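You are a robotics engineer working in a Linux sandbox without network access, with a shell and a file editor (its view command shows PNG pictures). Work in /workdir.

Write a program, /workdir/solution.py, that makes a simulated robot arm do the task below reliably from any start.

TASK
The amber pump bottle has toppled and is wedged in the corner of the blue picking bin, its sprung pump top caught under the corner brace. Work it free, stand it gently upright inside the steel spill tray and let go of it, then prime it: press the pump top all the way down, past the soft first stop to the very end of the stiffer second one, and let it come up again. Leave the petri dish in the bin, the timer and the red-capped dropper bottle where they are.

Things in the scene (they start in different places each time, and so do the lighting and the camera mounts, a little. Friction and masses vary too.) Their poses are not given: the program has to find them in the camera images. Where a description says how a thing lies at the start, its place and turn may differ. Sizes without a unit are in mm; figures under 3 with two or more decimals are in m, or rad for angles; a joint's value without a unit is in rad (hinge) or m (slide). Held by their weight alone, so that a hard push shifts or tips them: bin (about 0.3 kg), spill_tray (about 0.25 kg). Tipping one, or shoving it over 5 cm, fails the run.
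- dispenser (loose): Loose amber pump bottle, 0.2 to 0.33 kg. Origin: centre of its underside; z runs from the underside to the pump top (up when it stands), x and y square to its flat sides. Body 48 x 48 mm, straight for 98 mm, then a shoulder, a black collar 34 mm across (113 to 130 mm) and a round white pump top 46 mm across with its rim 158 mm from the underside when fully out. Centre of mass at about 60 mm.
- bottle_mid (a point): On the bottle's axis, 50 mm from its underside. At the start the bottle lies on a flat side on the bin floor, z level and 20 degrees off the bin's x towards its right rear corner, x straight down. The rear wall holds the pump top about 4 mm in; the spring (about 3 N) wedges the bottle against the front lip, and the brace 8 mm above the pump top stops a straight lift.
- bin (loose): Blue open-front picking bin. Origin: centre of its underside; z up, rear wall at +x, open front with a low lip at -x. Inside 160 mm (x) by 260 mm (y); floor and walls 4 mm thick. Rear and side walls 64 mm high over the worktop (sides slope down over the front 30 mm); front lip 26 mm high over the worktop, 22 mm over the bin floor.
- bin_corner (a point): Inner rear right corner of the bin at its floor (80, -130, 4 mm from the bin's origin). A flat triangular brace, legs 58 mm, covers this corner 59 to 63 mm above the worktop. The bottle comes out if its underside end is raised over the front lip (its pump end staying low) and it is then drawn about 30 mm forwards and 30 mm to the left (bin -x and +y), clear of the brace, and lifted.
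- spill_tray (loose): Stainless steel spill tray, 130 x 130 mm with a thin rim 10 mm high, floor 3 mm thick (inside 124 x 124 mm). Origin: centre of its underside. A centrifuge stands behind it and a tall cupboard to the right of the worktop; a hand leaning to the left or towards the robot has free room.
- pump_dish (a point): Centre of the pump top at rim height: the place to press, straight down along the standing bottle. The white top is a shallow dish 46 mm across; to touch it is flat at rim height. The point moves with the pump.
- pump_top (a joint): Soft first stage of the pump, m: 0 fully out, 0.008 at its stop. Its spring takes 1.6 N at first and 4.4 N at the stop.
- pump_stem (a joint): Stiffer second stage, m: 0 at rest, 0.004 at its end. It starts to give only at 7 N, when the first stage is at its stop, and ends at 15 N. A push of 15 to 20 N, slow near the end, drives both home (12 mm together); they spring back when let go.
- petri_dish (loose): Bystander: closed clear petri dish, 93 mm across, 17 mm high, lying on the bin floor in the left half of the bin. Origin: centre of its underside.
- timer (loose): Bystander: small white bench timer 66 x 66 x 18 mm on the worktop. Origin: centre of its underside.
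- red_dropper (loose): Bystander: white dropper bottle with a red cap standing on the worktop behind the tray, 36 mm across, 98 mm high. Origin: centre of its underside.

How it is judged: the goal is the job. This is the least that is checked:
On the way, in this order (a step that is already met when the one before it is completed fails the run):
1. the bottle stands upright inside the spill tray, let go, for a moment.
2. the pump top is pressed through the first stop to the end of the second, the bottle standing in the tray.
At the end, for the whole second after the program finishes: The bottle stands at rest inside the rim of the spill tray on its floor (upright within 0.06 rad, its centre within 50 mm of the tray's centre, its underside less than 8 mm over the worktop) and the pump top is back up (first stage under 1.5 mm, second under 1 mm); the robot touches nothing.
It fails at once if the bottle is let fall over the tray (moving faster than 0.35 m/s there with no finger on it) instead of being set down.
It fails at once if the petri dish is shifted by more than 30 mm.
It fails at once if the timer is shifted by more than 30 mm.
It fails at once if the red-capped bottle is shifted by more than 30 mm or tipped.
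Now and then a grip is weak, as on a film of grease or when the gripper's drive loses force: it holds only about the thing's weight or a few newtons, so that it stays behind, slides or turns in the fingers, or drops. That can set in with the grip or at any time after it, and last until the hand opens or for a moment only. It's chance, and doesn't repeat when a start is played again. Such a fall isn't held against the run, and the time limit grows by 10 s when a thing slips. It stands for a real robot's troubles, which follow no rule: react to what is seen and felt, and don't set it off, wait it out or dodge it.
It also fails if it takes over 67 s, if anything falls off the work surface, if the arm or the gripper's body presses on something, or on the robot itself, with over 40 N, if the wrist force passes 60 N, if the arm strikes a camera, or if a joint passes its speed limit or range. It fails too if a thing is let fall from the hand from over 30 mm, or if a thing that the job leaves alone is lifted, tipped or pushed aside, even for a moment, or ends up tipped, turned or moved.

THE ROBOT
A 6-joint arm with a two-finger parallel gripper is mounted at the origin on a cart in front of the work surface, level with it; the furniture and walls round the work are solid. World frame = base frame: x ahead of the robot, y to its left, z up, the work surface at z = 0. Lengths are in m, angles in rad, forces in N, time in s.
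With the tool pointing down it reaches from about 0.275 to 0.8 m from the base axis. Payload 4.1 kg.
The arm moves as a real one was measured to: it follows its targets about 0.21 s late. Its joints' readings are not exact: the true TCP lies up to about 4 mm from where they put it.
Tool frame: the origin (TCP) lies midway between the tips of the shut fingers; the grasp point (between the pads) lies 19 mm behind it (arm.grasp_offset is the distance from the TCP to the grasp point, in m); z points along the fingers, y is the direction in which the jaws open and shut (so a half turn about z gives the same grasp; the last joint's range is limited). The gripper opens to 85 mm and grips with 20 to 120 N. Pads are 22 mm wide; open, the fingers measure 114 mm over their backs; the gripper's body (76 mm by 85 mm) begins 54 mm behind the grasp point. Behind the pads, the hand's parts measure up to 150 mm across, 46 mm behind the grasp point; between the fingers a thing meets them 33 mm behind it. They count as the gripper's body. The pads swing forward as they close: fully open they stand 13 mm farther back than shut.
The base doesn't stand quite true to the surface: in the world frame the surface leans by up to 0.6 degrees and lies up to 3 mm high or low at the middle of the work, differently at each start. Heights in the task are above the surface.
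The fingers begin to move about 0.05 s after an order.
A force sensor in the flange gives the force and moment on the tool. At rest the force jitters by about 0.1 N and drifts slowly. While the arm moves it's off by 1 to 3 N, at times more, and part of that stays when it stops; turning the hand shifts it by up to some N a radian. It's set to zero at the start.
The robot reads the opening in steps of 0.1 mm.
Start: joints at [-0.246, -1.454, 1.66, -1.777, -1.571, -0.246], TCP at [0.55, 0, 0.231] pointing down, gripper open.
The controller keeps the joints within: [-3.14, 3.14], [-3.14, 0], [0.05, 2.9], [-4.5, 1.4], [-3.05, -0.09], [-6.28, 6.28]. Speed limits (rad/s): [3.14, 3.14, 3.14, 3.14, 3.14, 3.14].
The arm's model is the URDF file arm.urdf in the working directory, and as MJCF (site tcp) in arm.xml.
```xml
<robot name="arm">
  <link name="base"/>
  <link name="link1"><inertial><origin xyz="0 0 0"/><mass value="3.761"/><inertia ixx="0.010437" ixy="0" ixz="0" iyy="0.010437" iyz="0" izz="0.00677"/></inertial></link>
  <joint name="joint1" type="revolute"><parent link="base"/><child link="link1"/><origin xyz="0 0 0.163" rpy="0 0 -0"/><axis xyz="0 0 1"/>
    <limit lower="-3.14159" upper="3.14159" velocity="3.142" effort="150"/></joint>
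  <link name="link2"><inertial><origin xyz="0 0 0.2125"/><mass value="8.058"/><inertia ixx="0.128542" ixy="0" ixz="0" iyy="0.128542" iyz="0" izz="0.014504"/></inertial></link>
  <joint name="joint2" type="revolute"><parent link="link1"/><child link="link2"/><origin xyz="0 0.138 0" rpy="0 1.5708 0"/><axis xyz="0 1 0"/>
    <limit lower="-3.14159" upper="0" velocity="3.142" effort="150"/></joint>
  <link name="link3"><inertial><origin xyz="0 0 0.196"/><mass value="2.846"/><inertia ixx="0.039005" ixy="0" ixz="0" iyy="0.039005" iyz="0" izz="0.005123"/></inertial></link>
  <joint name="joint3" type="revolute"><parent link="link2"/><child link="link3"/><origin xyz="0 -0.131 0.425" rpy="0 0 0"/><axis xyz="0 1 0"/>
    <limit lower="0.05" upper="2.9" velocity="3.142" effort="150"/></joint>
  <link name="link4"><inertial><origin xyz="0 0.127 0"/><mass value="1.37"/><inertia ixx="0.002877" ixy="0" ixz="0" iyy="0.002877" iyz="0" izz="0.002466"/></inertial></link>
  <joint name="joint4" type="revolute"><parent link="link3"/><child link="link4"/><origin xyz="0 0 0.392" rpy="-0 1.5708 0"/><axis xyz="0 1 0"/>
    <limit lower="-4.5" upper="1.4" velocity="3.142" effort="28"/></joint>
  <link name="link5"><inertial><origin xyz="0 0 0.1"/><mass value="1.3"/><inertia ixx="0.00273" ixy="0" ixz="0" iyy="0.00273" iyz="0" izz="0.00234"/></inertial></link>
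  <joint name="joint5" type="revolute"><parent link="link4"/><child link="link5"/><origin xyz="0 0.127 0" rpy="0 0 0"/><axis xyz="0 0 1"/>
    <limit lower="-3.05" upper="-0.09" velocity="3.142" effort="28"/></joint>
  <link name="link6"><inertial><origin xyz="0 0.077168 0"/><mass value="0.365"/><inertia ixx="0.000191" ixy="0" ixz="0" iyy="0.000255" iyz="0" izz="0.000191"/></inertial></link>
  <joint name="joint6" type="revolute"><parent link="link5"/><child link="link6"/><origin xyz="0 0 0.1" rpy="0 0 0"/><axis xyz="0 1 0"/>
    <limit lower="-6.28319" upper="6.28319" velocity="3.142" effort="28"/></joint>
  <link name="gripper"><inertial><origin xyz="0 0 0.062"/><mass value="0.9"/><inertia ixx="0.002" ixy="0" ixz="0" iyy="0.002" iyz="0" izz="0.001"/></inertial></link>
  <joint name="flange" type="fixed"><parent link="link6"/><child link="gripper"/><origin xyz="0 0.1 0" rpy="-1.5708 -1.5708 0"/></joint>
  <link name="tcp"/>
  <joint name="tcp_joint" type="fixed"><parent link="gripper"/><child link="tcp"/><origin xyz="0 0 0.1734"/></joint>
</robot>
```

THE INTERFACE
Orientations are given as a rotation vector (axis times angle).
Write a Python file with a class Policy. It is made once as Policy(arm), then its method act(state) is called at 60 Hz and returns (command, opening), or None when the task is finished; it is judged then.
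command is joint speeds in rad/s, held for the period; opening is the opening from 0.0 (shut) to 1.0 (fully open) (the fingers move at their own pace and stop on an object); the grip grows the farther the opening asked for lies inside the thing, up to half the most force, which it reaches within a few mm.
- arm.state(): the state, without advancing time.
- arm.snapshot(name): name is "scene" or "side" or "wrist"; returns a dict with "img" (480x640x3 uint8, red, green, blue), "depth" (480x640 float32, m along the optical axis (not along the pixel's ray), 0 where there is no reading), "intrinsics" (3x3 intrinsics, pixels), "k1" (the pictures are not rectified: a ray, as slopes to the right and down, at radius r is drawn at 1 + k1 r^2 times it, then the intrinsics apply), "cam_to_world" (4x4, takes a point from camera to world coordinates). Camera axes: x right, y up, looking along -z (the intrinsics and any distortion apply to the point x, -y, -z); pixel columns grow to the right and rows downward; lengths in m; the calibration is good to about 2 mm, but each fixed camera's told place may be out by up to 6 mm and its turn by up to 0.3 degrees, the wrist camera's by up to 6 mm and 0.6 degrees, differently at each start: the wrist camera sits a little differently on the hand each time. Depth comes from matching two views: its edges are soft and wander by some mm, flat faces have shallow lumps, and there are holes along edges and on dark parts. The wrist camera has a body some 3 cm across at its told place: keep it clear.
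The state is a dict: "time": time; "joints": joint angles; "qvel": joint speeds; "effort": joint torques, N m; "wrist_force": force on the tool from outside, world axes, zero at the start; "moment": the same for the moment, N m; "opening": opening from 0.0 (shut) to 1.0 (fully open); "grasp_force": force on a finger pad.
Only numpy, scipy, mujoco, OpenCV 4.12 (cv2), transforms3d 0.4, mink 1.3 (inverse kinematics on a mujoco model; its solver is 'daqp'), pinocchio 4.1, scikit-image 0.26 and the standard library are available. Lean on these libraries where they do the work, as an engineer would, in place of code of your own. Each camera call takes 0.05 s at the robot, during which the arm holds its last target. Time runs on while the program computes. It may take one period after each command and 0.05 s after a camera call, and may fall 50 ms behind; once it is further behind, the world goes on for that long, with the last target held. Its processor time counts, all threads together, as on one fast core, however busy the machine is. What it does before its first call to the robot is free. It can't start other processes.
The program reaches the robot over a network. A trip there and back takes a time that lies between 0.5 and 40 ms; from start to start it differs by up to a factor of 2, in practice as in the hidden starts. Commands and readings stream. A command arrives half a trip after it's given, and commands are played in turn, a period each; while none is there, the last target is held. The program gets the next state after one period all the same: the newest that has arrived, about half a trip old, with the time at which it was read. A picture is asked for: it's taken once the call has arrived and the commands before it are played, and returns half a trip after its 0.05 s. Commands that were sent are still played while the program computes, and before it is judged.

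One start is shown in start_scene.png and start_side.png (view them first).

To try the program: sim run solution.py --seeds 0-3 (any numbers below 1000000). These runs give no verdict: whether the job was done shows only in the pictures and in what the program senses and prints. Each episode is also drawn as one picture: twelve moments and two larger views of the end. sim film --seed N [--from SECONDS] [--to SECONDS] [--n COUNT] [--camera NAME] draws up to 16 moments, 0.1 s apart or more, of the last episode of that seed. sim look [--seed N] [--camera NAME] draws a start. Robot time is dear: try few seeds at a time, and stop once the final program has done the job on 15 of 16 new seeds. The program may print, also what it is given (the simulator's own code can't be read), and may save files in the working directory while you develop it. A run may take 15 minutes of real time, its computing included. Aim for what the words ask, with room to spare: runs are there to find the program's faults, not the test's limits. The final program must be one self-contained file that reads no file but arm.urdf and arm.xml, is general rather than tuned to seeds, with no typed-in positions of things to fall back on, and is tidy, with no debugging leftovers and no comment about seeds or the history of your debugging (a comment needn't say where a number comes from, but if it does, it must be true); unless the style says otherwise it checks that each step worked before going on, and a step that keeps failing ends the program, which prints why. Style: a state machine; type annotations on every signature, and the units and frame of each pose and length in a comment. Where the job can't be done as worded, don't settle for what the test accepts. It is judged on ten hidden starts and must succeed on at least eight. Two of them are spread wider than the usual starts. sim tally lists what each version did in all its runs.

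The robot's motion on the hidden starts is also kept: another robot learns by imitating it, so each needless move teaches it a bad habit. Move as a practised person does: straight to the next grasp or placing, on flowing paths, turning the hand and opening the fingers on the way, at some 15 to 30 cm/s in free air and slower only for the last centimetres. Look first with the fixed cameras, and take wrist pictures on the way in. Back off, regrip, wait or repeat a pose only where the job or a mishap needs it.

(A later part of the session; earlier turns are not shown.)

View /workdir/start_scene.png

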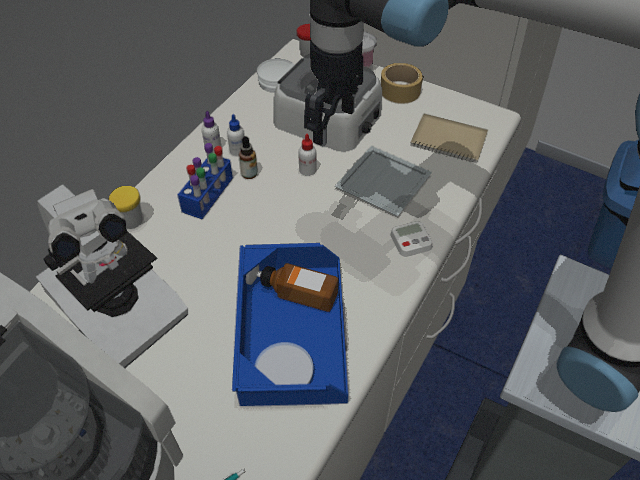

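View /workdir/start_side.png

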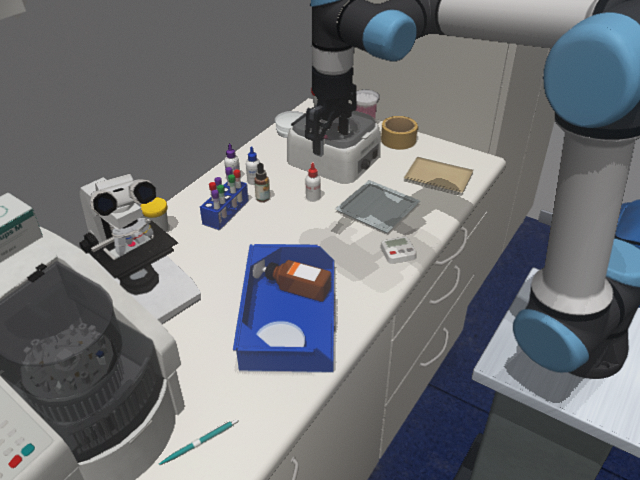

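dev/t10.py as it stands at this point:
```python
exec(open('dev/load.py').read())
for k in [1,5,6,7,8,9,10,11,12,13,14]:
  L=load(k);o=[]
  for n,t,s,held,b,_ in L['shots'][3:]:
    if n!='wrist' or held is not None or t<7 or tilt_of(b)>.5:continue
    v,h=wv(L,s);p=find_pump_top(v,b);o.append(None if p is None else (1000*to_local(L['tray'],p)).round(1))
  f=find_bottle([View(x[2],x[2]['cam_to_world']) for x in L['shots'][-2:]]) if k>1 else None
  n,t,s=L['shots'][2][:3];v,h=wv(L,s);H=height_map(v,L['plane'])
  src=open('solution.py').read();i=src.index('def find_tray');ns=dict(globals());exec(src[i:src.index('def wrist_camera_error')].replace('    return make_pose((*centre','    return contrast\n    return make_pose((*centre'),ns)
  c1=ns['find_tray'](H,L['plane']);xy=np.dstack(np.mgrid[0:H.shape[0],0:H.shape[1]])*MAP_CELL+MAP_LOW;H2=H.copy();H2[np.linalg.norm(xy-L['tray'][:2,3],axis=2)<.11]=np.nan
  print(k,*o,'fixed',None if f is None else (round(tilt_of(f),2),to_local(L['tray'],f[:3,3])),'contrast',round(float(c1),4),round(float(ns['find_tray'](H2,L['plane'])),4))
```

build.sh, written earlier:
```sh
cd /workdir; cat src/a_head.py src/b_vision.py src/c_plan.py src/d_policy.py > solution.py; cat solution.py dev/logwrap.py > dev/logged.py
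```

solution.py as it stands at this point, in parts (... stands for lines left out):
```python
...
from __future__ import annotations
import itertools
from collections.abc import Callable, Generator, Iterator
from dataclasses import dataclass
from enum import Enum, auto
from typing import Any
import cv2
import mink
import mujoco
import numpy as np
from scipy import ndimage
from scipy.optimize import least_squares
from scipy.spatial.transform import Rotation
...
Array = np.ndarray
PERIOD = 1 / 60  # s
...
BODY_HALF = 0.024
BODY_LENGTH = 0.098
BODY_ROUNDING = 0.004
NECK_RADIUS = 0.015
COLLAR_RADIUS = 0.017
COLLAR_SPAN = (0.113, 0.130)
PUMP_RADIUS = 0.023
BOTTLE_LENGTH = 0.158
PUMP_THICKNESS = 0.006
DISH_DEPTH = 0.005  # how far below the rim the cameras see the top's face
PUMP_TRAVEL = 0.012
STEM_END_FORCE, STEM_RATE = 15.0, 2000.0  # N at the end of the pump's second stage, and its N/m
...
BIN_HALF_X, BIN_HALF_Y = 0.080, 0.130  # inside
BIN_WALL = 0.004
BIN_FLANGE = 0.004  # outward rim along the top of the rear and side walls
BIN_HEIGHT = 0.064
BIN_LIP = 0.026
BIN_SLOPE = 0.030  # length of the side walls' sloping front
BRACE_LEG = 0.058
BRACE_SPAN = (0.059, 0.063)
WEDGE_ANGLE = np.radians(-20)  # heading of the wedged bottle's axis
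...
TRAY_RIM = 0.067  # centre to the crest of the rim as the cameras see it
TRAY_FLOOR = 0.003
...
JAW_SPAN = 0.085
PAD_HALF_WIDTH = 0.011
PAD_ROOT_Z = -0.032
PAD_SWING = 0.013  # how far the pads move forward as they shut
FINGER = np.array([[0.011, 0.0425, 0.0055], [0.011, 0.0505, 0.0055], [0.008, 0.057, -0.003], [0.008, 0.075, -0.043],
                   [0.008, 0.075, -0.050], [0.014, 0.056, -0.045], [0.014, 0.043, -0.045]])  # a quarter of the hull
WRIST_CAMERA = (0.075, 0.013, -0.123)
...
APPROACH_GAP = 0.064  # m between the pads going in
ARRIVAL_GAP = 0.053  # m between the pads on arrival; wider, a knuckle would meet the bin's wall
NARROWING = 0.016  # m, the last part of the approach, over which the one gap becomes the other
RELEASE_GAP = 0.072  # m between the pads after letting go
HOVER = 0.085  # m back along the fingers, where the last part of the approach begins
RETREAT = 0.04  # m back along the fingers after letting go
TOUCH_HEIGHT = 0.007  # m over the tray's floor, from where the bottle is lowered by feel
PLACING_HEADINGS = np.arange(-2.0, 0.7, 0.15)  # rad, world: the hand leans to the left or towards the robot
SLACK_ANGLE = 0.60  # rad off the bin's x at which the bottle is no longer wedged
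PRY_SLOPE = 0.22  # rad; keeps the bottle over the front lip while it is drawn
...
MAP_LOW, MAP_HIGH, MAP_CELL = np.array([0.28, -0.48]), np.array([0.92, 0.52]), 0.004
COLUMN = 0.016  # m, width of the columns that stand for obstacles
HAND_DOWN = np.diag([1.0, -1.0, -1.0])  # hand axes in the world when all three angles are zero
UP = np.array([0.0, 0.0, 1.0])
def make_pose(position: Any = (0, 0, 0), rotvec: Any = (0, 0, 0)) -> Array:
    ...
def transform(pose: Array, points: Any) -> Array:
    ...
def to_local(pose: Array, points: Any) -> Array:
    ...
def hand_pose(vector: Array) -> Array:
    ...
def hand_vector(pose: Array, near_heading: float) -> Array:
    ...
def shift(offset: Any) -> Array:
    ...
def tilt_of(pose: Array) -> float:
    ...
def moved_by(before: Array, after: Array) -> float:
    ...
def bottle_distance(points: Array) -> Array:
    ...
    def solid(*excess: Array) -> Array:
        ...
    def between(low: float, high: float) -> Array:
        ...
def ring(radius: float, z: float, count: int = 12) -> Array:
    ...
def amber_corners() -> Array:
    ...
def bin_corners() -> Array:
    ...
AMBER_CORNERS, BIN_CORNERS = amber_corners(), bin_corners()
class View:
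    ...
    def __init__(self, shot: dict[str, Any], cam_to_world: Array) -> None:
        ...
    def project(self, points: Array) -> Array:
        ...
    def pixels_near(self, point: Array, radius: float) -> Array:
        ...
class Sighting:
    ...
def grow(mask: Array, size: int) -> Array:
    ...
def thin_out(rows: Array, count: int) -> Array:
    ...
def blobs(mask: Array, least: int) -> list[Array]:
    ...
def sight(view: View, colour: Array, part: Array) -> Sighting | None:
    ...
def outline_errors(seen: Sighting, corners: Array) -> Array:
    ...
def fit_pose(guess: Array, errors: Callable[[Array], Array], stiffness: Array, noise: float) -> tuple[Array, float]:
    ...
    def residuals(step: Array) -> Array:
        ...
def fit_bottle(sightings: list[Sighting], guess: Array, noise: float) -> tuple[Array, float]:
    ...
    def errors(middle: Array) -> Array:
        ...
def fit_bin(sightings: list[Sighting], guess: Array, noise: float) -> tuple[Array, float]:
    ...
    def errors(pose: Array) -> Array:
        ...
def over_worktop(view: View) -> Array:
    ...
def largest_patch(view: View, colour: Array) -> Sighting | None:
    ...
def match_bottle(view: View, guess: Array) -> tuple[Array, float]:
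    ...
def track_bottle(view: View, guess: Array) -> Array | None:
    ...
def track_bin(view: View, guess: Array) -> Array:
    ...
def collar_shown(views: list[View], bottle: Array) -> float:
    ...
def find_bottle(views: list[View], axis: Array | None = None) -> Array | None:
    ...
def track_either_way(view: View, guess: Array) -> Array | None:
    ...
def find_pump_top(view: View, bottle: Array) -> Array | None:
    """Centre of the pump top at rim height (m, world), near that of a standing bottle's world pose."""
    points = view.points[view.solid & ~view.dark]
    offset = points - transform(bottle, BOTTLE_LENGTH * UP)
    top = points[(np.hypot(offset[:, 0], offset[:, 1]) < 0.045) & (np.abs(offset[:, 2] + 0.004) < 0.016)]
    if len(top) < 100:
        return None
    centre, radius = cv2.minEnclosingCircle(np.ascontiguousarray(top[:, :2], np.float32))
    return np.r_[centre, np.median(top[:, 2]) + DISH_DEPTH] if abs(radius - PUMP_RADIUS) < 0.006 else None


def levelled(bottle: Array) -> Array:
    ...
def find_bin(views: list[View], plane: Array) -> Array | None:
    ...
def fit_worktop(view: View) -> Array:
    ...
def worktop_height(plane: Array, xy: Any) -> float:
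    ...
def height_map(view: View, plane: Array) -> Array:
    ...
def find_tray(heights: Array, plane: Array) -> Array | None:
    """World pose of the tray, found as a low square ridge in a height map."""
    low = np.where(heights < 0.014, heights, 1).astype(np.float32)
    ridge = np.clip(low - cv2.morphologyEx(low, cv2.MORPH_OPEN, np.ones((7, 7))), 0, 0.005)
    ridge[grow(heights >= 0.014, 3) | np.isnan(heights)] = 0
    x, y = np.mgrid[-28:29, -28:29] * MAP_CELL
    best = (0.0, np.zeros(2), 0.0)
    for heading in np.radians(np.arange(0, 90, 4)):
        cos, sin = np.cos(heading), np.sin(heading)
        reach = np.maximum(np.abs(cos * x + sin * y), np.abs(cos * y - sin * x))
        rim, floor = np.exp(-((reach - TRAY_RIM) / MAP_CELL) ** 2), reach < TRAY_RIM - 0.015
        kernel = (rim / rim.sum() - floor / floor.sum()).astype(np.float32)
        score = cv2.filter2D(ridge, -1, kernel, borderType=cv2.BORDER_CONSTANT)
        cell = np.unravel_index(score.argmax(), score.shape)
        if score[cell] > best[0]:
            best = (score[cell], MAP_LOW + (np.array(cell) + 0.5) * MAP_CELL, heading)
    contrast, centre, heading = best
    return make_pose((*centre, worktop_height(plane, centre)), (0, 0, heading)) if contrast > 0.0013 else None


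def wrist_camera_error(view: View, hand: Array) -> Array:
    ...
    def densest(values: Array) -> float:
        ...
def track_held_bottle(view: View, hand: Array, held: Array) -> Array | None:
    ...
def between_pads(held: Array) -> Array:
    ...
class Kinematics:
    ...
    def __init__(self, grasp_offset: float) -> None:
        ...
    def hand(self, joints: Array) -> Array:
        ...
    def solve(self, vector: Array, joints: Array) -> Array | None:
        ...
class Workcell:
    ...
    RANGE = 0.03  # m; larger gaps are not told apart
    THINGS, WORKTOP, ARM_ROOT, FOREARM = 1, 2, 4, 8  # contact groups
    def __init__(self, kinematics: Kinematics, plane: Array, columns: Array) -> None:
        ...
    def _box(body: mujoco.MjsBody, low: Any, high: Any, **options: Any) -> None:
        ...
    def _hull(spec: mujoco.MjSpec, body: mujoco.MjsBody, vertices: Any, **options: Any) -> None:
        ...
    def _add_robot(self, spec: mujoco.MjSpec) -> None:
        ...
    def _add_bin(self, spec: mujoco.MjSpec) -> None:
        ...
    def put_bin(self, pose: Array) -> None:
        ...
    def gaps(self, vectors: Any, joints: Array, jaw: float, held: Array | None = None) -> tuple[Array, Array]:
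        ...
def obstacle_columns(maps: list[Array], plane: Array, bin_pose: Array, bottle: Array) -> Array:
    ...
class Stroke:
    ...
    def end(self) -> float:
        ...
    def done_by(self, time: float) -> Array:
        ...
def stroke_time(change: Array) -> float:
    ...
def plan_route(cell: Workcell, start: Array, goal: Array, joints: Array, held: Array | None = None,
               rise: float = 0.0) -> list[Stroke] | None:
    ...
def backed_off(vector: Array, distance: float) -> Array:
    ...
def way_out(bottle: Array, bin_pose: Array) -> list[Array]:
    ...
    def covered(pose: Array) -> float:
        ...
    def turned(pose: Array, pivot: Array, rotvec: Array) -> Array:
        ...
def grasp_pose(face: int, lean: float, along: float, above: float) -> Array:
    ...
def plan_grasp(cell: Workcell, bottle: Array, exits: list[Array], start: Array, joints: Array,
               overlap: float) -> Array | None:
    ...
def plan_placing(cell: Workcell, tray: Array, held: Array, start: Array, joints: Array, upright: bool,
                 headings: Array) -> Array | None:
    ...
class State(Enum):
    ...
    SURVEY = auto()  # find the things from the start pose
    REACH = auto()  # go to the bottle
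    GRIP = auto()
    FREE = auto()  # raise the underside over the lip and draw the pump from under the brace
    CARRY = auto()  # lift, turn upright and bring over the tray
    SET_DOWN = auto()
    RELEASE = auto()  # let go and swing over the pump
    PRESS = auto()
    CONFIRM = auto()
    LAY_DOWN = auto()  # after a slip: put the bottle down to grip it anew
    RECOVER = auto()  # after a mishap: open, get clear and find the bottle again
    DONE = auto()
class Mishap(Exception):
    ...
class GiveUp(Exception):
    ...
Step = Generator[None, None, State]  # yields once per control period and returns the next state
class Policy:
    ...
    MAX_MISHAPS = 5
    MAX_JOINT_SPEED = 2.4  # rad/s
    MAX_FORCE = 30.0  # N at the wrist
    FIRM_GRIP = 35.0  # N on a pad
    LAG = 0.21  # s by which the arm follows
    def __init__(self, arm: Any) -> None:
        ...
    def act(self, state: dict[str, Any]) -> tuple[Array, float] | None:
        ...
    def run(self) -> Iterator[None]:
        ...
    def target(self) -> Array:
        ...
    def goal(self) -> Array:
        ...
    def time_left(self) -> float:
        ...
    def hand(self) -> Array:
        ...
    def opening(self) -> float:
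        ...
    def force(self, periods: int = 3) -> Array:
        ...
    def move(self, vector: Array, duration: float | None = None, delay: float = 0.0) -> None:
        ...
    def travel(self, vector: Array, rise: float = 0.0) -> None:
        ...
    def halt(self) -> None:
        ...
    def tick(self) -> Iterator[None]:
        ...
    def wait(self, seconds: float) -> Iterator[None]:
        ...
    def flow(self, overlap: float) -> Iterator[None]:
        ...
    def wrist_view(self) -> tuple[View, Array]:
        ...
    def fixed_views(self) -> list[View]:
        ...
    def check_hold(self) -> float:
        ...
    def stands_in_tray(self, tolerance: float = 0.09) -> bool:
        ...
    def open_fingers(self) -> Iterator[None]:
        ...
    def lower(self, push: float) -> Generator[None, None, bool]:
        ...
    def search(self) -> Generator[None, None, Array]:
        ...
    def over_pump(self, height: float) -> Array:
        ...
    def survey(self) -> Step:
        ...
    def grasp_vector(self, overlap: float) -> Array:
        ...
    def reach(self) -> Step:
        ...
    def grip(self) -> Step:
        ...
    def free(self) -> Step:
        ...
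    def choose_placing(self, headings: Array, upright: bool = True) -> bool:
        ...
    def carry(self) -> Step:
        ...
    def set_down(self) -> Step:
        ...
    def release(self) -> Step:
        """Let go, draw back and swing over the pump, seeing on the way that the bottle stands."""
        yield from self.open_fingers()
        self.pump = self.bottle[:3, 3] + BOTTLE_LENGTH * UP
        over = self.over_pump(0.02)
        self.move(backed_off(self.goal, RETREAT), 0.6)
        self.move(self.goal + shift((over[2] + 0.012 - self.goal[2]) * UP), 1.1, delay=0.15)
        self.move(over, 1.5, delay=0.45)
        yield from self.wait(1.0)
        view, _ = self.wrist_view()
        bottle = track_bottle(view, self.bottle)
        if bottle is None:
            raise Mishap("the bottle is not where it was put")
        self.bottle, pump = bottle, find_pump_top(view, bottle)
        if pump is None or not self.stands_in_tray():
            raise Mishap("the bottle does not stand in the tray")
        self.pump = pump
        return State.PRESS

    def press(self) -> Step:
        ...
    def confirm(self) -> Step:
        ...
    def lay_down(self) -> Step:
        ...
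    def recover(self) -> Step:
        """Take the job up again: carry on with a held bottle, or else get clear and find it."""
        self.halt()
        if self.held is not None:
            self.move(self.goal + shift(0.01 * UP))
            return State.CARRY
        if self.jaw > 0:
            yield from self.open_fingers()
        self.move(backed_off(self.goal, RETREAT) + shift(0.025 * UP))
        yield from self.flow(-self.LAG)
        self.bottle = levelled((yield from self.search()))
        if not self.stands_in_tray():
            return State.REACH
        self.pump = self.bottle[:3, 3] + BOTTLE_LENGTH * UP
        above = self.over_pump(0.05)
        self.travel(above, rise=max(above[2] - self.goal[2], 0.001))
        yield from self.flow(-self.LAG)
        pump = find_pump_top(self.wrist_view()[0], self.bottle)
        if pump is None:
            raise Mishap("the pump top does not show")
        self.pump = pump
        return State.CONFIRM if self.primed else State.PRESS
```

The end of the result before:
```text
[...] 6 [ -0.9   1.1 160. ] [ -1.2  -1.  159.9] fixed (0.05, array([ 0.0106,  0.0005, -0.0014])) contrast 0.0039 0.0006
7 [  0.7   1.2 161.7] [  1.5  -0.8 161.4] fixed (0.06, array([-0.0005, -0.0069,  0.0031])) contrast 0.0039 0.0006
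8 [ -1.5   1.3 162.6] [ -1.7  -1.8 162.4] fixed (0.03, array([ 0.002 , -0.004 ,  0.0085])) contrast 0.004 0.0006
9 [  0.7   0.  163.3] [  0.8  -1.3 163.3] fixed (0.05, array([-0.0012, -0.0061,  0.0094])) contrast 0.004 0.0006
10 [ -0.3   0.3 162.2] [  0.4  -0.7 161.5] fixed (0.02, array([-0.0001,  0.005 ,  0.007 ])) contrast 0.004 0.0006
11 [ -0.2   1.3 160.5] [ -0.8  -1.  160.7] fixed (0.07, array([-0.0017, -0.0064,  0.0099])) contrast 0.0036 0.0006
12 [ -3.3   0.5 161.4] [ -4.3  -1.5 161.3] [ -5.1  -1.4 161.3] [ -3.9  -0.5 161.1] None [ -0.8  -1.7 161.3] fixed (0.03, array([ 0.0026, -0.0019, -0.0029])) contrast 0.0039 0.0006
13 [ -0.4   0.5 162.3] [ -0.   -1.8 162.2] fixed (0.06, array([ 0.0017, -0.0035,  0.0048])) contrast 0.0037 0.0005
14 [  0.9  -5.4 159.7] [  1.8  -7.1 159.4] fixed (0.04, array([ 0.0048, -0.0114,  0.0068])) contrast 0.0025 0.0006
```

```bash
cd /workdir; python - <<'E'
exec(open('dev/ed.py').read())
cut(B,"    points = view.points[view.solid & ~view.dark]\n    offset","    centre, radius",'''    offset = view.points - transform(bottle, BOTTLE_LENGTH * UP)
    near = (np.hypot(offset[..., 0], offset[..., 1]) < 0.045) & (np.abs(offset[..., 2] + 0.004) < 0.016)
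    parts = blobs(near & view.solid & ~view.dark, 100)
    if not parts:
        return None
    top = view.points[max(parts, key=np.sum)]
''')
sub(B,"contrast > 0.0013","contrast > 0.0016")
sub(D,'''        if pump is None or not self.stands_in_tray():
            raise Mishap("the bottle does not stand in the tray")
        self.pump = pump
''','''        if not self.stands_in_tray():
            raise Mishap("the bottle does not stand in the tray")
        self.pump = transform(bottle, BOTTLE_LENGTH * UP) if pump is None else pump
''')
E
sh build.sh; python dev/t10.py | cut -c1-130; awk 'length>120{print FILENAME": "FNR}' solution.py; sed -n '/^# ---.* state machine/,$p' solution.py
```

```text
1 [  0.4   0.2 160.5] [  1.8  -1.4 160.7] fixed None contrast 0.0039 0.0005
5 [  1.2   1.1 162.8] [  0.2  -0.2 162.5] fixed (0.05, array([ 0.0001, -0.0064,  0.0107])) contrast 0.004 0.0006
6 [ -0.9   1.1 160. ] [ -1.2  -1.  159.9] fixed (0.05, array([ 0.0106,  0.0005, -0.0014])) contrast 0.0039 0.0006
7 [  0.7   1.2 161.7] [  1.5  -0.8 161.4] fixed (0.06, array([-0.0005, -0.0069,  0.0031])) contrast 0.0039 0.0006
8 [ -1.5   1.3 162.6] [ -1.7  -1.8 162.4] fixed (0.03, array([ 0.002 , -0.004 ,  0.0085])) contrast 0.004 0.0006
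9 [  0.7   0.  163.3] [  0.8  -1.3 163.3] fixed (0.05, array([-0.0012, -0.0061,  0.0094])) contrast 0.004 0.0006
10 [ -0.3   0.3 162.2] [  0.4  -0.7 161.5] fixed (0.02, array([-0.0001,  0.005 ,  0.007 ])) contrast 0.004 0.0006
11 [ -0.2   1.3 160.5] [ -0.8  -1.  160.7] fixed (0.07, array([-0.0017, -0.0064,  0.0099])) contrast 0.0036 0.0006
12 [ -3.3   0.5 161.4] [ -4.3  -1.5 161.3] [ -5.1  -1.4 161.3] [ -3.9  -0.5 161.1] [  0.9   0.3 161.5] [ -0.8  -1.7 161.3] fixed (
13 [ -0.4   0.5 162.3] [ -0.   -1.8 162.2] fixed (0.06, array([ 0.0017, -0.0035,  0.0048])) contrast 0.0037 0.0005
14 [  0.9  -5.4 159.7] [  1.8  -7.1 159.4] fixed (0.04, array([ 0.0048, -0.0114,  0.0068])) contrast 0.0025 0.0006
solution.py: 608
solution.py: 619
solution.py: 778
solution.py: 784
# --------------------------------------------------------------------------- state machine

class State(Enum):
    """The steps of the job."""
    SURVEY = auto()  # find the things from the start pose
    REACH = auto()  # go to the bottle
    GRIP = auto()
    FREE = auto()  # raise the underside over the lip and draw the pump from under the brace
    CARRY = auto()  # lift, turn upright and bring over the tray
    SET_DOWN = auto()
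    RELEASE = auto()  # let go and swing over the pump
    PRESS = auto()
    CONFIRM = auto()
    LAY_DOWN = auto()  # after a slip: put the bottle down to grip it anew
    RECOVER = auto()  # after a mishap: open, get clear and find the bottle again
    DONE = auto()


class Mishap(Exception):
    """A step did not work, but the job can be taken up again."""


class GiveUp(Exception):
    """The job cannot be finished."""


Step = Generator[None, None, State]  # yields once per control period and returns the next state


class Policy:
    """Runs the state machine and turns its hand vectors into joint speeds."""
    MAX_MISHAPS = 5
    MAX_JOINT_SPEED = 2.4  # rad/s
    MAX_FORCE = 30.0  # N at the wrist
    FIRM_GRIP = 35.0  # N on a pad
    LAG = 0.21  # s by which the arm follows

    def __init__(self, arm: Any) -> None:
        self.arm = arm
        self.kinematics = Kinematics(arm.grasp_offset)
        self.reading: dict[str, Any] = arm.state()
        self.joints = np.array(self.reading["joints"])  # rad, the target that the commands add up to
        self.rest = hand_vector(self.kinematics.hand(self.joints), 0.0)  # the target without the strokes
        self.home = self.rest.copy()
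        self.strokes: list[Stroke] = []
        self.clock = 0.0  # s of commands given
        self.jaw = JAW_SPAN  # m, the opening asked for
        self.forces: list[Array] = []  # N, world, one for each period
        self.mount = np.eye(4)  # the wrist camera as told, in the hand frame
        self.mount_error = np.eye(4)  # its correction, in the hand frame
        self.plane = np.zeros(3)
        self.cell: Workcell
        self.bottle, self.bin, self.tray = np.eye(4), np.eye(4), np.eye(4)  # world poses
        self.held: Array | None = None  # the bottle's pose in the hand frame while it is gripped
        self.placing = np.zeros(6)  # hand vector that rests the held bottle in the tray
        self.refuge: Array | None = None  # world pose to which a slipping bottle can be put back
        self.pump = np.zeros(3)  # m, world: centre of the pump top once the bottle stands
        self.primed = False
        self.out_of_reach = False
        self.mishaps = 0
        self.machine = self.run()

    def act(self, state: dict[str, Any]) -> tuple[Array, float] | None:
        """One control period: joint speeds (rad/s) and the opening (0 to 1), or None at the end."""
        self.reading = state
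        self.forces.append(np.array(state["wrist_force"]))
        try:
            next(self.machine)
        except StopIteration:
            return None
        self.clock += PERIOD
        for stroke in self.strokes:
            if stroke.end <= self.clock:
                self.rest = self.rest + stroke.change
        self.strokes = [stroke for stroke in self.strokes if stroke.end > self.clock]
        wanted = self.kinematics.solve(self.target, self.joints)
        if wanted is None:
            wanted, self.out_of_reach = self.joints, True
            self.rest, self.strokes = hand_vector(self.kinematics.hand(wanted), self.target[3]), []
        speeds = (wanted - self.joints) / PERIOD
        speeds /= max(1.0, np.abs(speeds).max() / self.MAX_JOINT_SPEED)
        self.joints = self.joints + speeds * PERIOD
        return speeds, self.jaw / JAW_SPAN

    def run(self) -> Iterator[None]:
        """Go from state to state; a mishap leads to RECOVER, and too many of them end the job."""
        steps: dict[State, Callable[[], Step]] = {
            State.SURVEY: self.survey, State.REACH: self.reach, State.GRIP: self.grip, State.FREE: self.free,
            State.CARRY: self.carry, State.SET_DOWN: self.set_down, State.RELEASE: self.release,
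            State.PRESS: self.press, State.CONFIRM: self.confirm, State.LAY_DOWN: self.lay_down,
            State.RECOVER: self.recover}
        state = State.SURVEY
        while state is not State.DONE:
            try:
                state = yield from steps[state]()
            except Mishap as mishap:
                self.mishaps += 1
                print(f"{self.reading['time']:.1f} s, {state.name}: {mishap}")
                if self.mishaps > self.MAX_MISHAPS:
                    print("stopped: too many mishaps")
                    return
                state = State.RECOVER
            except GiveUp as reason:
                print(f"stopped in {state.name}: {reason}")
                return
        print(f"done at {self.reading['time']:.1f} s")

    # Motion.

    @property
    def target(self) -> Array:
        """The hand vector asked for now."""
        return self.rest + sum(stroke.done_by(self.clock) for stroke in self.strokes)

    @property
    def goal(self) -> Array:
        """The hand vector at which the strokes will end."""
        return self.rest + sum(stroke.change for stroke in self.strokes)

    @property
    def time_left(self) -> float:
        """Seconds until the strokes end."""
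        return max((stroke.end - self.clock for stroke in self.strokes), default=0.0)

    @property
    def hand(self) -> Array:
        """World pose of the hand frame by the joints' readings."""
        return self.kinematics.hand(self.reading["joints"])

    @property
    def opening(self) -> float:
        """Gap between the pads, m."""
        return self.reading["opening"] * JAW_SPAN

    def force(self, periods: int = 3) -> Array:
        """Mean wrist force (N, world) over the last periods."""
        return np.mean(self.forces[-periods:], axis=0)

    def move(self, vector: Array, duration: float | None = None, delay: float = 0.0) -> None:
        """Add a stroke that moves the goal to a hand vector."""
        change = vector - self.goal
        self.strokes.append(Stroke(change, self.clock + delay, duration or stroke_time(change)))

    def travel(self, vector: Array, rise: float = 0.0) -> None:
        """Add the strokes of a free path from the goal to a hand vector."""
        route = plan_route(self.cell, self.goal, vector, self.joints, self.held, rise)
        if route is None:
            raise GiveUp("no free path")
        self.strokes += [Stroke(stroke.change, self.clock + stroke.start, stroke.duration) for stroke in route]

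    def halt(self) -> None:
        """Drop the strokes, slowing to rest over a short way."""
        speed = sum((stroke.done_by(self.clock + PERIOD) - stroke.done_by(self.clock) for stroke in self.strokes),
                    np.zeros(6)) / PERIOD
        self.rest = self.target
        self.strokes = [Stroke(speed * 0.3 / 1.875, self.clock - 0.15, 0.3)]
        self.rest = self.rest - self.strokes[0].change / 2

    def tick(self) -> Iterator[None]:
        """Let one period pass, watching the force and the grip."""
        yield
        if self.out_of_reach:
            self.out_of_reach = False
            raise Mishap("the path left the arm's reach")
        if np.linalg.norm(self.force()) > self.MAX_FORCE:
            self.rest, self.strokes = hand_vector(self.hand, self.target[3]), []
            yield from itertools.repeat(None, 20)
            raise Mishap("the hand ran into something")
        if self.held is not None and self.opening < 2 * BODY_HALF - 0.008:
            self.held = None
            raise Mishap("the bottle slipped out of the fingers")

    def wait(self, seconds: float) -> Iterator[None]:
        """Let the strokes play for a time (s)."""
        for _ in range(round(seconds / PERIOD)):
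            yield from self.tick()

    def flow(self, overlap: float) -> Iterator[None]:
        """Let the strokes play until only an overlap (s) of them is left."""
        yield from self.wait(self.time_left - overlap)

    # Looking.

    def wrist_view(self) -> tuple[View, Array]:
        """A wrist picture and the world pose of the hand frame when it was taken."""
        shot = self.arm.snapshot("wrist")
        hand = shot["cam_to_world"] @ np.linalg.inv(self.mount)
        return View(shot, hand @ self.mount_error @ self.mount), hand

    def fixed_views(self) -> list[View]:
        """Pictures from both fixed cameras."""
        shots = [self.arm.snapshot(name) for name in ("scene", "side")]
        return [View(shot, shot["cam_to_world"]) for shot in shots]

    def check_hold(self) -> float:
        """Measure the bottle's pose in the hand; returns by how much (m) it has moved there."""
        view, hand = self.wrist_view()
        bottle = track_held_bottle(view, hand, self.held)
        if bottle is None:
            bottle = find_bottle(self.fixed_views())
        if bottle is None:
            print("the bottle does not show in the hand: going by feel")
            bottle = hand @ self.held
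        self.bottle = bottle
        if bottle_distance(to_local(bottle, hand[None, :3, 3]))[0] > 0.02:
            self.held = None
            raise Mishap("the bottle has left the hand")
        before, self.held = self.held, between_pads(np.linalg.inv(hand) @ bottle)
        return moved_by(before, self.held)

    def stands_in_tray(self, tolerance: float = 0.09) -> bool:
        """Whether the bottle, as last seen, is on the tray's floor and upright within a tolerance (rad)."""
        underside = to_local(self.tray, self.bottle[:3, 3])
        return tilt_of(self.bottle) < tolerance and np.abs(underside[:2]).max() < 0.04 and underside[2] < 0.014

    # Parts of states.

    def open_fingers(self) -> Iterator[None]:
        """Open until the pads are clear of the bottle."""
        self.held, self.jaw = None, RELEASE_GAP
        for _ in range(40):
            yield
            if self.opening > 2 * BODY_HALF + 0.008:
                return

    def lower(self, push: float) -> Generator[None, None, bool]:
        """Sink, on top of the strokes, until the support answers with a force (N); False if it never does."""
        lowest = self.placing[2] - 0.008  # m, world
        deadline = self.clock + self.time_left + 4.0
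        while self.hand[2, 3] > lowest + 0.001 and self.clock < deadline:
            if self.goal[2] > lowest:
                self.rest = self.rest - shift(0.010 * PERIOD * UP)
            yield from self.tick()
            unloaded = np.median(self.forces[-40:-6], axis=0)[2]
            if self.force()[2] - unloaded > push:
                self.rest, self.strokes = hand_vector(self.hand, self.target[3]) - shift(0.0003 * UP), []
                yield from self.wait(0.15)
                if self.force()[2] - unloaded > push / 2:
                    return True
        return False

    def search(self) -> Generator[None, None, Array]:
        """World pose of a bottle that got away; the arm moves out of the cameras' way only if it must."""
        view, _ = self.wrist_view()
        bottle = track_bottle(view, self.bottle) if tilt_of(self.bottle) > 0.5 else None
        for offset in (None, (0, 0, 0.02), (-0.04, -0.14, 0.05), (0.1, 0.12, 0.05)):  # m, world, from the start pose
            if bottle is None and offset is not None:
                self.travel(self.home + shift(offset), rise=max(self.home[2] - self.goal[2], 0.001))
                self.jaw = JAW_SPAN
                yield from self.flow(-self.LAG)
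                view, _ = self.wrist_view()
            if bottle is None:
                bottle = find_bottle(self.fixed_views())
            if bottle is None:
                bottle = find_bottle([view])
        if bottle is None:
            raise GiveUp("the bottle is lost")
        return bottle

    def over_pump(self, height: float) -> Array:
        """Hand vector, fingers down, with the shut fingertips a height (m) over the pump top."""
        return np.r_[self.pump + (self.arm.grasp_offset + height) * UP, self.goal[3], 0, 0]

    # States.

    def survey(self) -> Step:
        """Find the worktop, the bin, the bottle, the tray and the obstacles."""
        fixed = self.fixed_views()
        shot, hand = self.arm.snapshot("wrist"), self.hand
        self.mount = np.linalg.inv(hand) @ shot["cam_to_world"]
        self.mount_error = make_pose(wrist_camera_error(View(shot, shot["cam_to_world"]), hand))
        wrist = View(shot, hand @ self.mount_error @ self.mount)
        self.plane = fit_worktop(wrist)
        bin_pose = find_bin(fixed, self.plane)
        if bin_pose is None:
            raise GiveUp("the fixed cameras do not show the bin")
        bottle = find_bottle(fixed, bin_pose[:3, :3] @ [np.cos(WEDGE_ANGLE), np.sin(WEDGE_ANGLE), 0])
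        if bottle is None:
            raise GiveUp("the fixed cameras do not show the bottle")
        closer = track_bottle(wrist, bottle)
        self.bottle, self.bin = levelled(bottle if closer is None else closer), track_bin(wrist, bin_pose)
        heights = height_map(wrist, self.plane)
        tray = find_tray(heights, self.plane)
        for offset in ((-0.02, -0.14, 0.03), (0.12, -0.08, 0.03)):  # m, world
            if tray is None:
                self.move(self.home + shift(offset))
                yield from self.flow(0.0)
                heights = np.fmax(heights, height_map(self.wrist_view()[0], self.plane))
                tray = find_tray(heights, self.plane)
        if tray is None:
            raise GiveUp("the tray was not found")
        self.tray = tray
        maps = [heights] + [height_map(view, fit_worktop(view)) for view in fixed]
        self.cell = Workcell(self.kinematics, self.plane, obstacle_columns(maps, self.plane, self.bin, self.bottle))
        return State.REACH

    def grasp_vector(self, overlap: float) -> Array:
        """Hand vector of the best grasp on the bottle as last seen, allowing an overlap (m) for errors."""
        self.cell.put_bin(self.bin)
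        grasp = plan_grasp(self.cell, self.bottle, way_out(self.bottle, self.bin), self.goal, self.joints, overlap)
        if grasp is None:
            raise Mishap("there is no room to grasp the bottle")
        return hand_vector(self.bottle @ grasp, self.goal[3])

    def reach(self) -> Step:
        """Go to the bottle, measure it closely on the way in and put the fingers round it."""
        self.travel(backed_off(self.grasp_vector(0.02), HOVER))
        self.jaw = APPROACH_GAP
        yield from self.flow(0.3)
        view, _ = self.wrist_view()
        bottle = track_either_way(view, self.bottle) if self.mishaps else track_bottle(view, self.bottle)
        if bottle is None:
            raise Mishap("the bottle is not where it was seen")
        self.bottle, self.bin = levelled(bottle), track_bin(view, self.bin)
        if self.mishaps:
            tray = find_tray(height_map(view, self.plane), self.plane)
            if tray is not None and np.linalg.norm(tray[:3, 3] - self.tray[:3, 3]) < 0.04:
                self.tray = tray
        yield from self.tick()
        grasp = self.grasp_vector(0.004)
        aside = backed_off(grasp, HOVER) - self.goal
        aligning = stroke_time(aside)
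        self.move(self.goal + aside, aligning)
        self.move(grasp, 1.1, delay=max(aligning - 0.55, 0.0))
        deadline = self.clock + self.time_left + 2 * self.LAG
        while (left := np.linalg.norm(self.hand[:3, 3] - grasp[:3])) > 0.002 and self.clock < deadline:
            self.jaw = float(np.interp(left, (0.006, 0.006 + NARROWING), (ARRIVAL_GAP, APPROACH_GAP)))
            yield from self.tick()
        if left > 0.006:
            raise Mishap("the hand did not get to the bottle")
        return State.GRIP

    def grip(self) -> Step:
        """Close the fingers softly and feel that they are on the body's flat sides."""
        while self.jaw > BODY_HALF and self.reading["grasp_force"] < self.FIRM_GRIP:
            self.jaw -= 0.04 * PERIOD
            yield from self.tick()
        self.jaw = BODY_HALF
        if abs(self.opening - 2 * BODY_HALF) > 0.005:
            raise Mishap(f"the fingers closed to {self.opening * 1000:.0f} mm, which is not the bottle's body")
        if self.reading["grasp_force"] < 12:
            raise Mishap("the grip is too weak")
        self.held = between_pads(np.linalg.inv(self.hand) @ self.bottle)
        self.refuge = hand_pose(self.goal) @ self.held
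        return State.FREE

    def free(self) -> Step:
        """Swing and raise the underside over the lip, see that it came along, and draw the bottle clear."""
        exits = way_out(self.refuge, self.bin)
        if exits:
            swung, raised, drawn = (hand_vector(pose @ np.linalg.inv(self.held), self.goal[3]) for pose in exits)
            self.move(swung, 0.75)
            self.move(raised, 0.75, delay=0.3)
            yield from self.flow(0.05)
            if self.check_hold() > 0.006:
                yield from self.open_fingers()
                raise Mishap("the bottle stayed behind")
            self.move(drawn, 0.65)
            self.refuge = exits[-1]
            yield from self.tick()
        return State.CARRY

    def choose_placing(self, headings: Array, upright: bool = True) -> bool:
        """Plan where the hand is to rest the bottle in the tray, trying the given headings (rad, world)."""
        placing = plan_placing(self.cell, self.tray, self.held, self.goal, self.joints, upright, headings)
        if placing is not None:
            self.placing = placing
        return placing is not None

    def carry(self) -> Step:
        """Lift the bottle and turn it upright on the way to the tray, seeing that it stays put in the hand."""
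        gripped = self.held
        has_room = self.choose_placing(PLACING_HEADINGS)
        yield from self.flow(0.3)
        if not has_room:
            self.refuge = None
            return State.LAY_DOWN
        self.travel(self.placing + shift(TOUCH_HEIGHT * UP), rise=0.05)
        lifted_at, looked_at = self.clock + 0.75, self.clock
        while self.time_left > 0.5:
            yield from self.tick()
            feels_weak = self.reading["grasp_force"] < self.FIRM_GRIP and self.clock > looked_at + 0.3
            if feels_weak or looked_at < lifted_at <= self.clock:
                looked_at = self.clock
                self.check_hold()
                if moved_by(gripped, self.held) > 0.01:
                    return State.LAY_DOWN
        return State.SET_DOWN

    def set_down(self) -> Step:
        """Correct for the bottle's pose in the hand, then lower it until the tray bears it."""
        for attempt in range(3):
            slipped = self.check_hold() > 0.006
            if slipped:
                self.halt()
            headings = self.placing[3] + (np.linspace(-0.6, 0.6, 5) if slipped else np.zeros(1))
            if (slipped and attempt > 0) or not self.choose_placing(headings):
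                break
            if slipped:
                self.travel(self.placing + shift(3 * TOUCH_HEIGHT * UP))
                yield from self.flow(0.0)
                continue
            self.move(self.placing + shift(TOUCH_HEIGHT * UP), max(self.time_left, 0.5))
            yield from self.flow(0.25)
            touched = yield from self.lower(4.0)
            slid = self.check_hold() > 0.003
            if self.stands_in_tray(0.2) and (touched or slid):
                return State.RELEASE
            if not touched and not slid:
                self.tray = make_pose(-TOUCH_HEIGHT * UP) @ self.tray
                continue
            self.move(self.goal + shift(0.025 * UP))
            yield from self.flow(0.0)
        self.refuge = None
        return State.LAY_DOWN

    def release(self) -> Step:
        """Let go, draw back and swing over the pump, seeing on the way that the bottle stands."""
        yield from self.open_fingers()
        self.pump = self.bottle[:3, 3] + BOTTLE_LENGTH * UP
        over = self.over_pump(0.02)
        self.move(backed_off(self.goal, RETREAT), 0.6)
        self.move(self.goal + shift((over[2] + 0.012 - self.goal[2]) * UP), 1.1, delay=0.15)
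        self.move(over, 1.5, delay=0.45)
        yield from self.wait(1.0)
        view, _ = self.wrist_view()
        bottle = track_bottle(view, self.bottle)
        if bottle is None:
            raise Mishap("the bottle is not where it was put")
        self.bottle, pump = bottle, find_pump_top(view, bottle)
        if not self.stands_in_tray():
            raise Mishap("the bottle does not stand in the tray")
        self.pump = transform(bottle, BOTTLE_LENGTH * UP) if pump is None else pump
        return State.PRESS

    def press(self) -> Step:
        """Press the pump home with the shut fingers, feeling for its end, and let it come up."""
        self.jaw = 0.0
        touch = self.over_pump(0.0)
        self.move(touch + shift(0.004 * UP), max(self.time_left + 0.2, 0.9))
        yield from self.flow(0.0)
        unloaded = np.median(self.forces[-12:], axis=0)[2]
        while (push := self.force()[2] - unloaded) < 17.5:
            if self.target[2] < touch[2] - PUMP_TRAVEL - 0.012:
                raise Mishap("the fingers missed the pump")
            # The arm lags, so aim at where the spring's force says the end of the stroke is.
            end = self.hand[2, 3] - max(STEM_END_FORCE - push, 0) / STEM_RATE - 0.001
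            self.rest = self.rest - shift(np.clip((self.target[2] - end) / 0.12, 0.0009, 0.014) * PERIOD * UP)
            yield from self.tick()
        yield from self.wait(0.15)
        depth = touch[2] - self.hand[2, 3]
        if abs(depth - PUMP_TRAVEL) > 0.007 or self.force(6)[2] - unloaded < STEM_END_FORCE + 1:
            raise Mishap(f"the pump stopped {depth * 1000:.0f} mm down, which is not its end")
        self.primed = True
        self.move(touch + shift(0.04 * UP), 0.9)
        return State.CONFIRM

    def confirm(self) -> Step:
        """See, with the hand clear, that the bottle stands and its pump top is back up."""
        yield from self.flow(-self.LAG)
        pump = find_pump_top(self.wrist_view()[0], self.bottle)
        if pump is None or np.linalg.norm(pump[:2] - self.pump[:2]) > 0.012:
            raise Mishap("the bottle has moved under the press")
        if pump[2] < self.pump[2] - 0.004:
            raise GiveUp("the pump top stays down")
        return State.DONE

    def lay_down(self) -> Step:
        """Put the bottle back where it last lay, or lay it in the tray, to grip it anew."""
        self.halt()
        back = None if self.refuge is None else hand_vector(self.refuge @ np.linalg.inv(self.held), self.goal[3])
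        near = back is not None and np.linalg.norm(back[:2] - self.goal[:2]) < 0.1
        if near and self.cell.gaps([back], self.joints, RELEASE_GAP)[0][0] > -0.003:
            self.placing = back
        elif not self.choose_placing(self.goal[3] + np.linspace(-1.5, 1.5, 13), upright=False):
            raise GiveUp("there is no room to put the bottle down")
        self.travel(self.placing + shift(0.09 * UP))
        yield from self.flow(0.2)
        self.move(self.placing + shift(TOUCH_HEIGHT * UP), 1.6)
        yield from self.lower(10.0)
        self.bottle = self.hand @ self.held
        yield from self.open_fingers()
        raise Mishap("the bottle was put down to be gripped anew")

    def recover(self) -> Step:
        """Take the job up again: carry on with a held bottle, or else get clear and find it."""
        self.halt()
        if self.held is not None:
            self.move(self.goal + shift(0.01 * UP))
            return State.CARRY
        if self.jaw > 0:
            yield from self.open_fingers()
        self.move(backed_off(self.goal, RETREAT) + shift(0.025 * UP))
        yield from self.flow(-self.LAG)
        self.bottle = levelled((yield from self.search()))
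        if not self.stands_in_tray():
            return State.REACH
        self.pump = self.bottle[:3, 3] + BOTTLE_LENGTH * UP
        above = self.over_pump(0.05)
        self.travel(above, rise=max(above[2] - self.goal[2], 0.001))
        yield from self.flow(-self.LAG)
        pump = find_pump_top(self.wrist_view()[0], self.bottle)
        if pump is None:
            raise Mishap("the pump top does not show")
        self.pump = pump
        return State.CONFIRM if self.primed else State.PRESS
```

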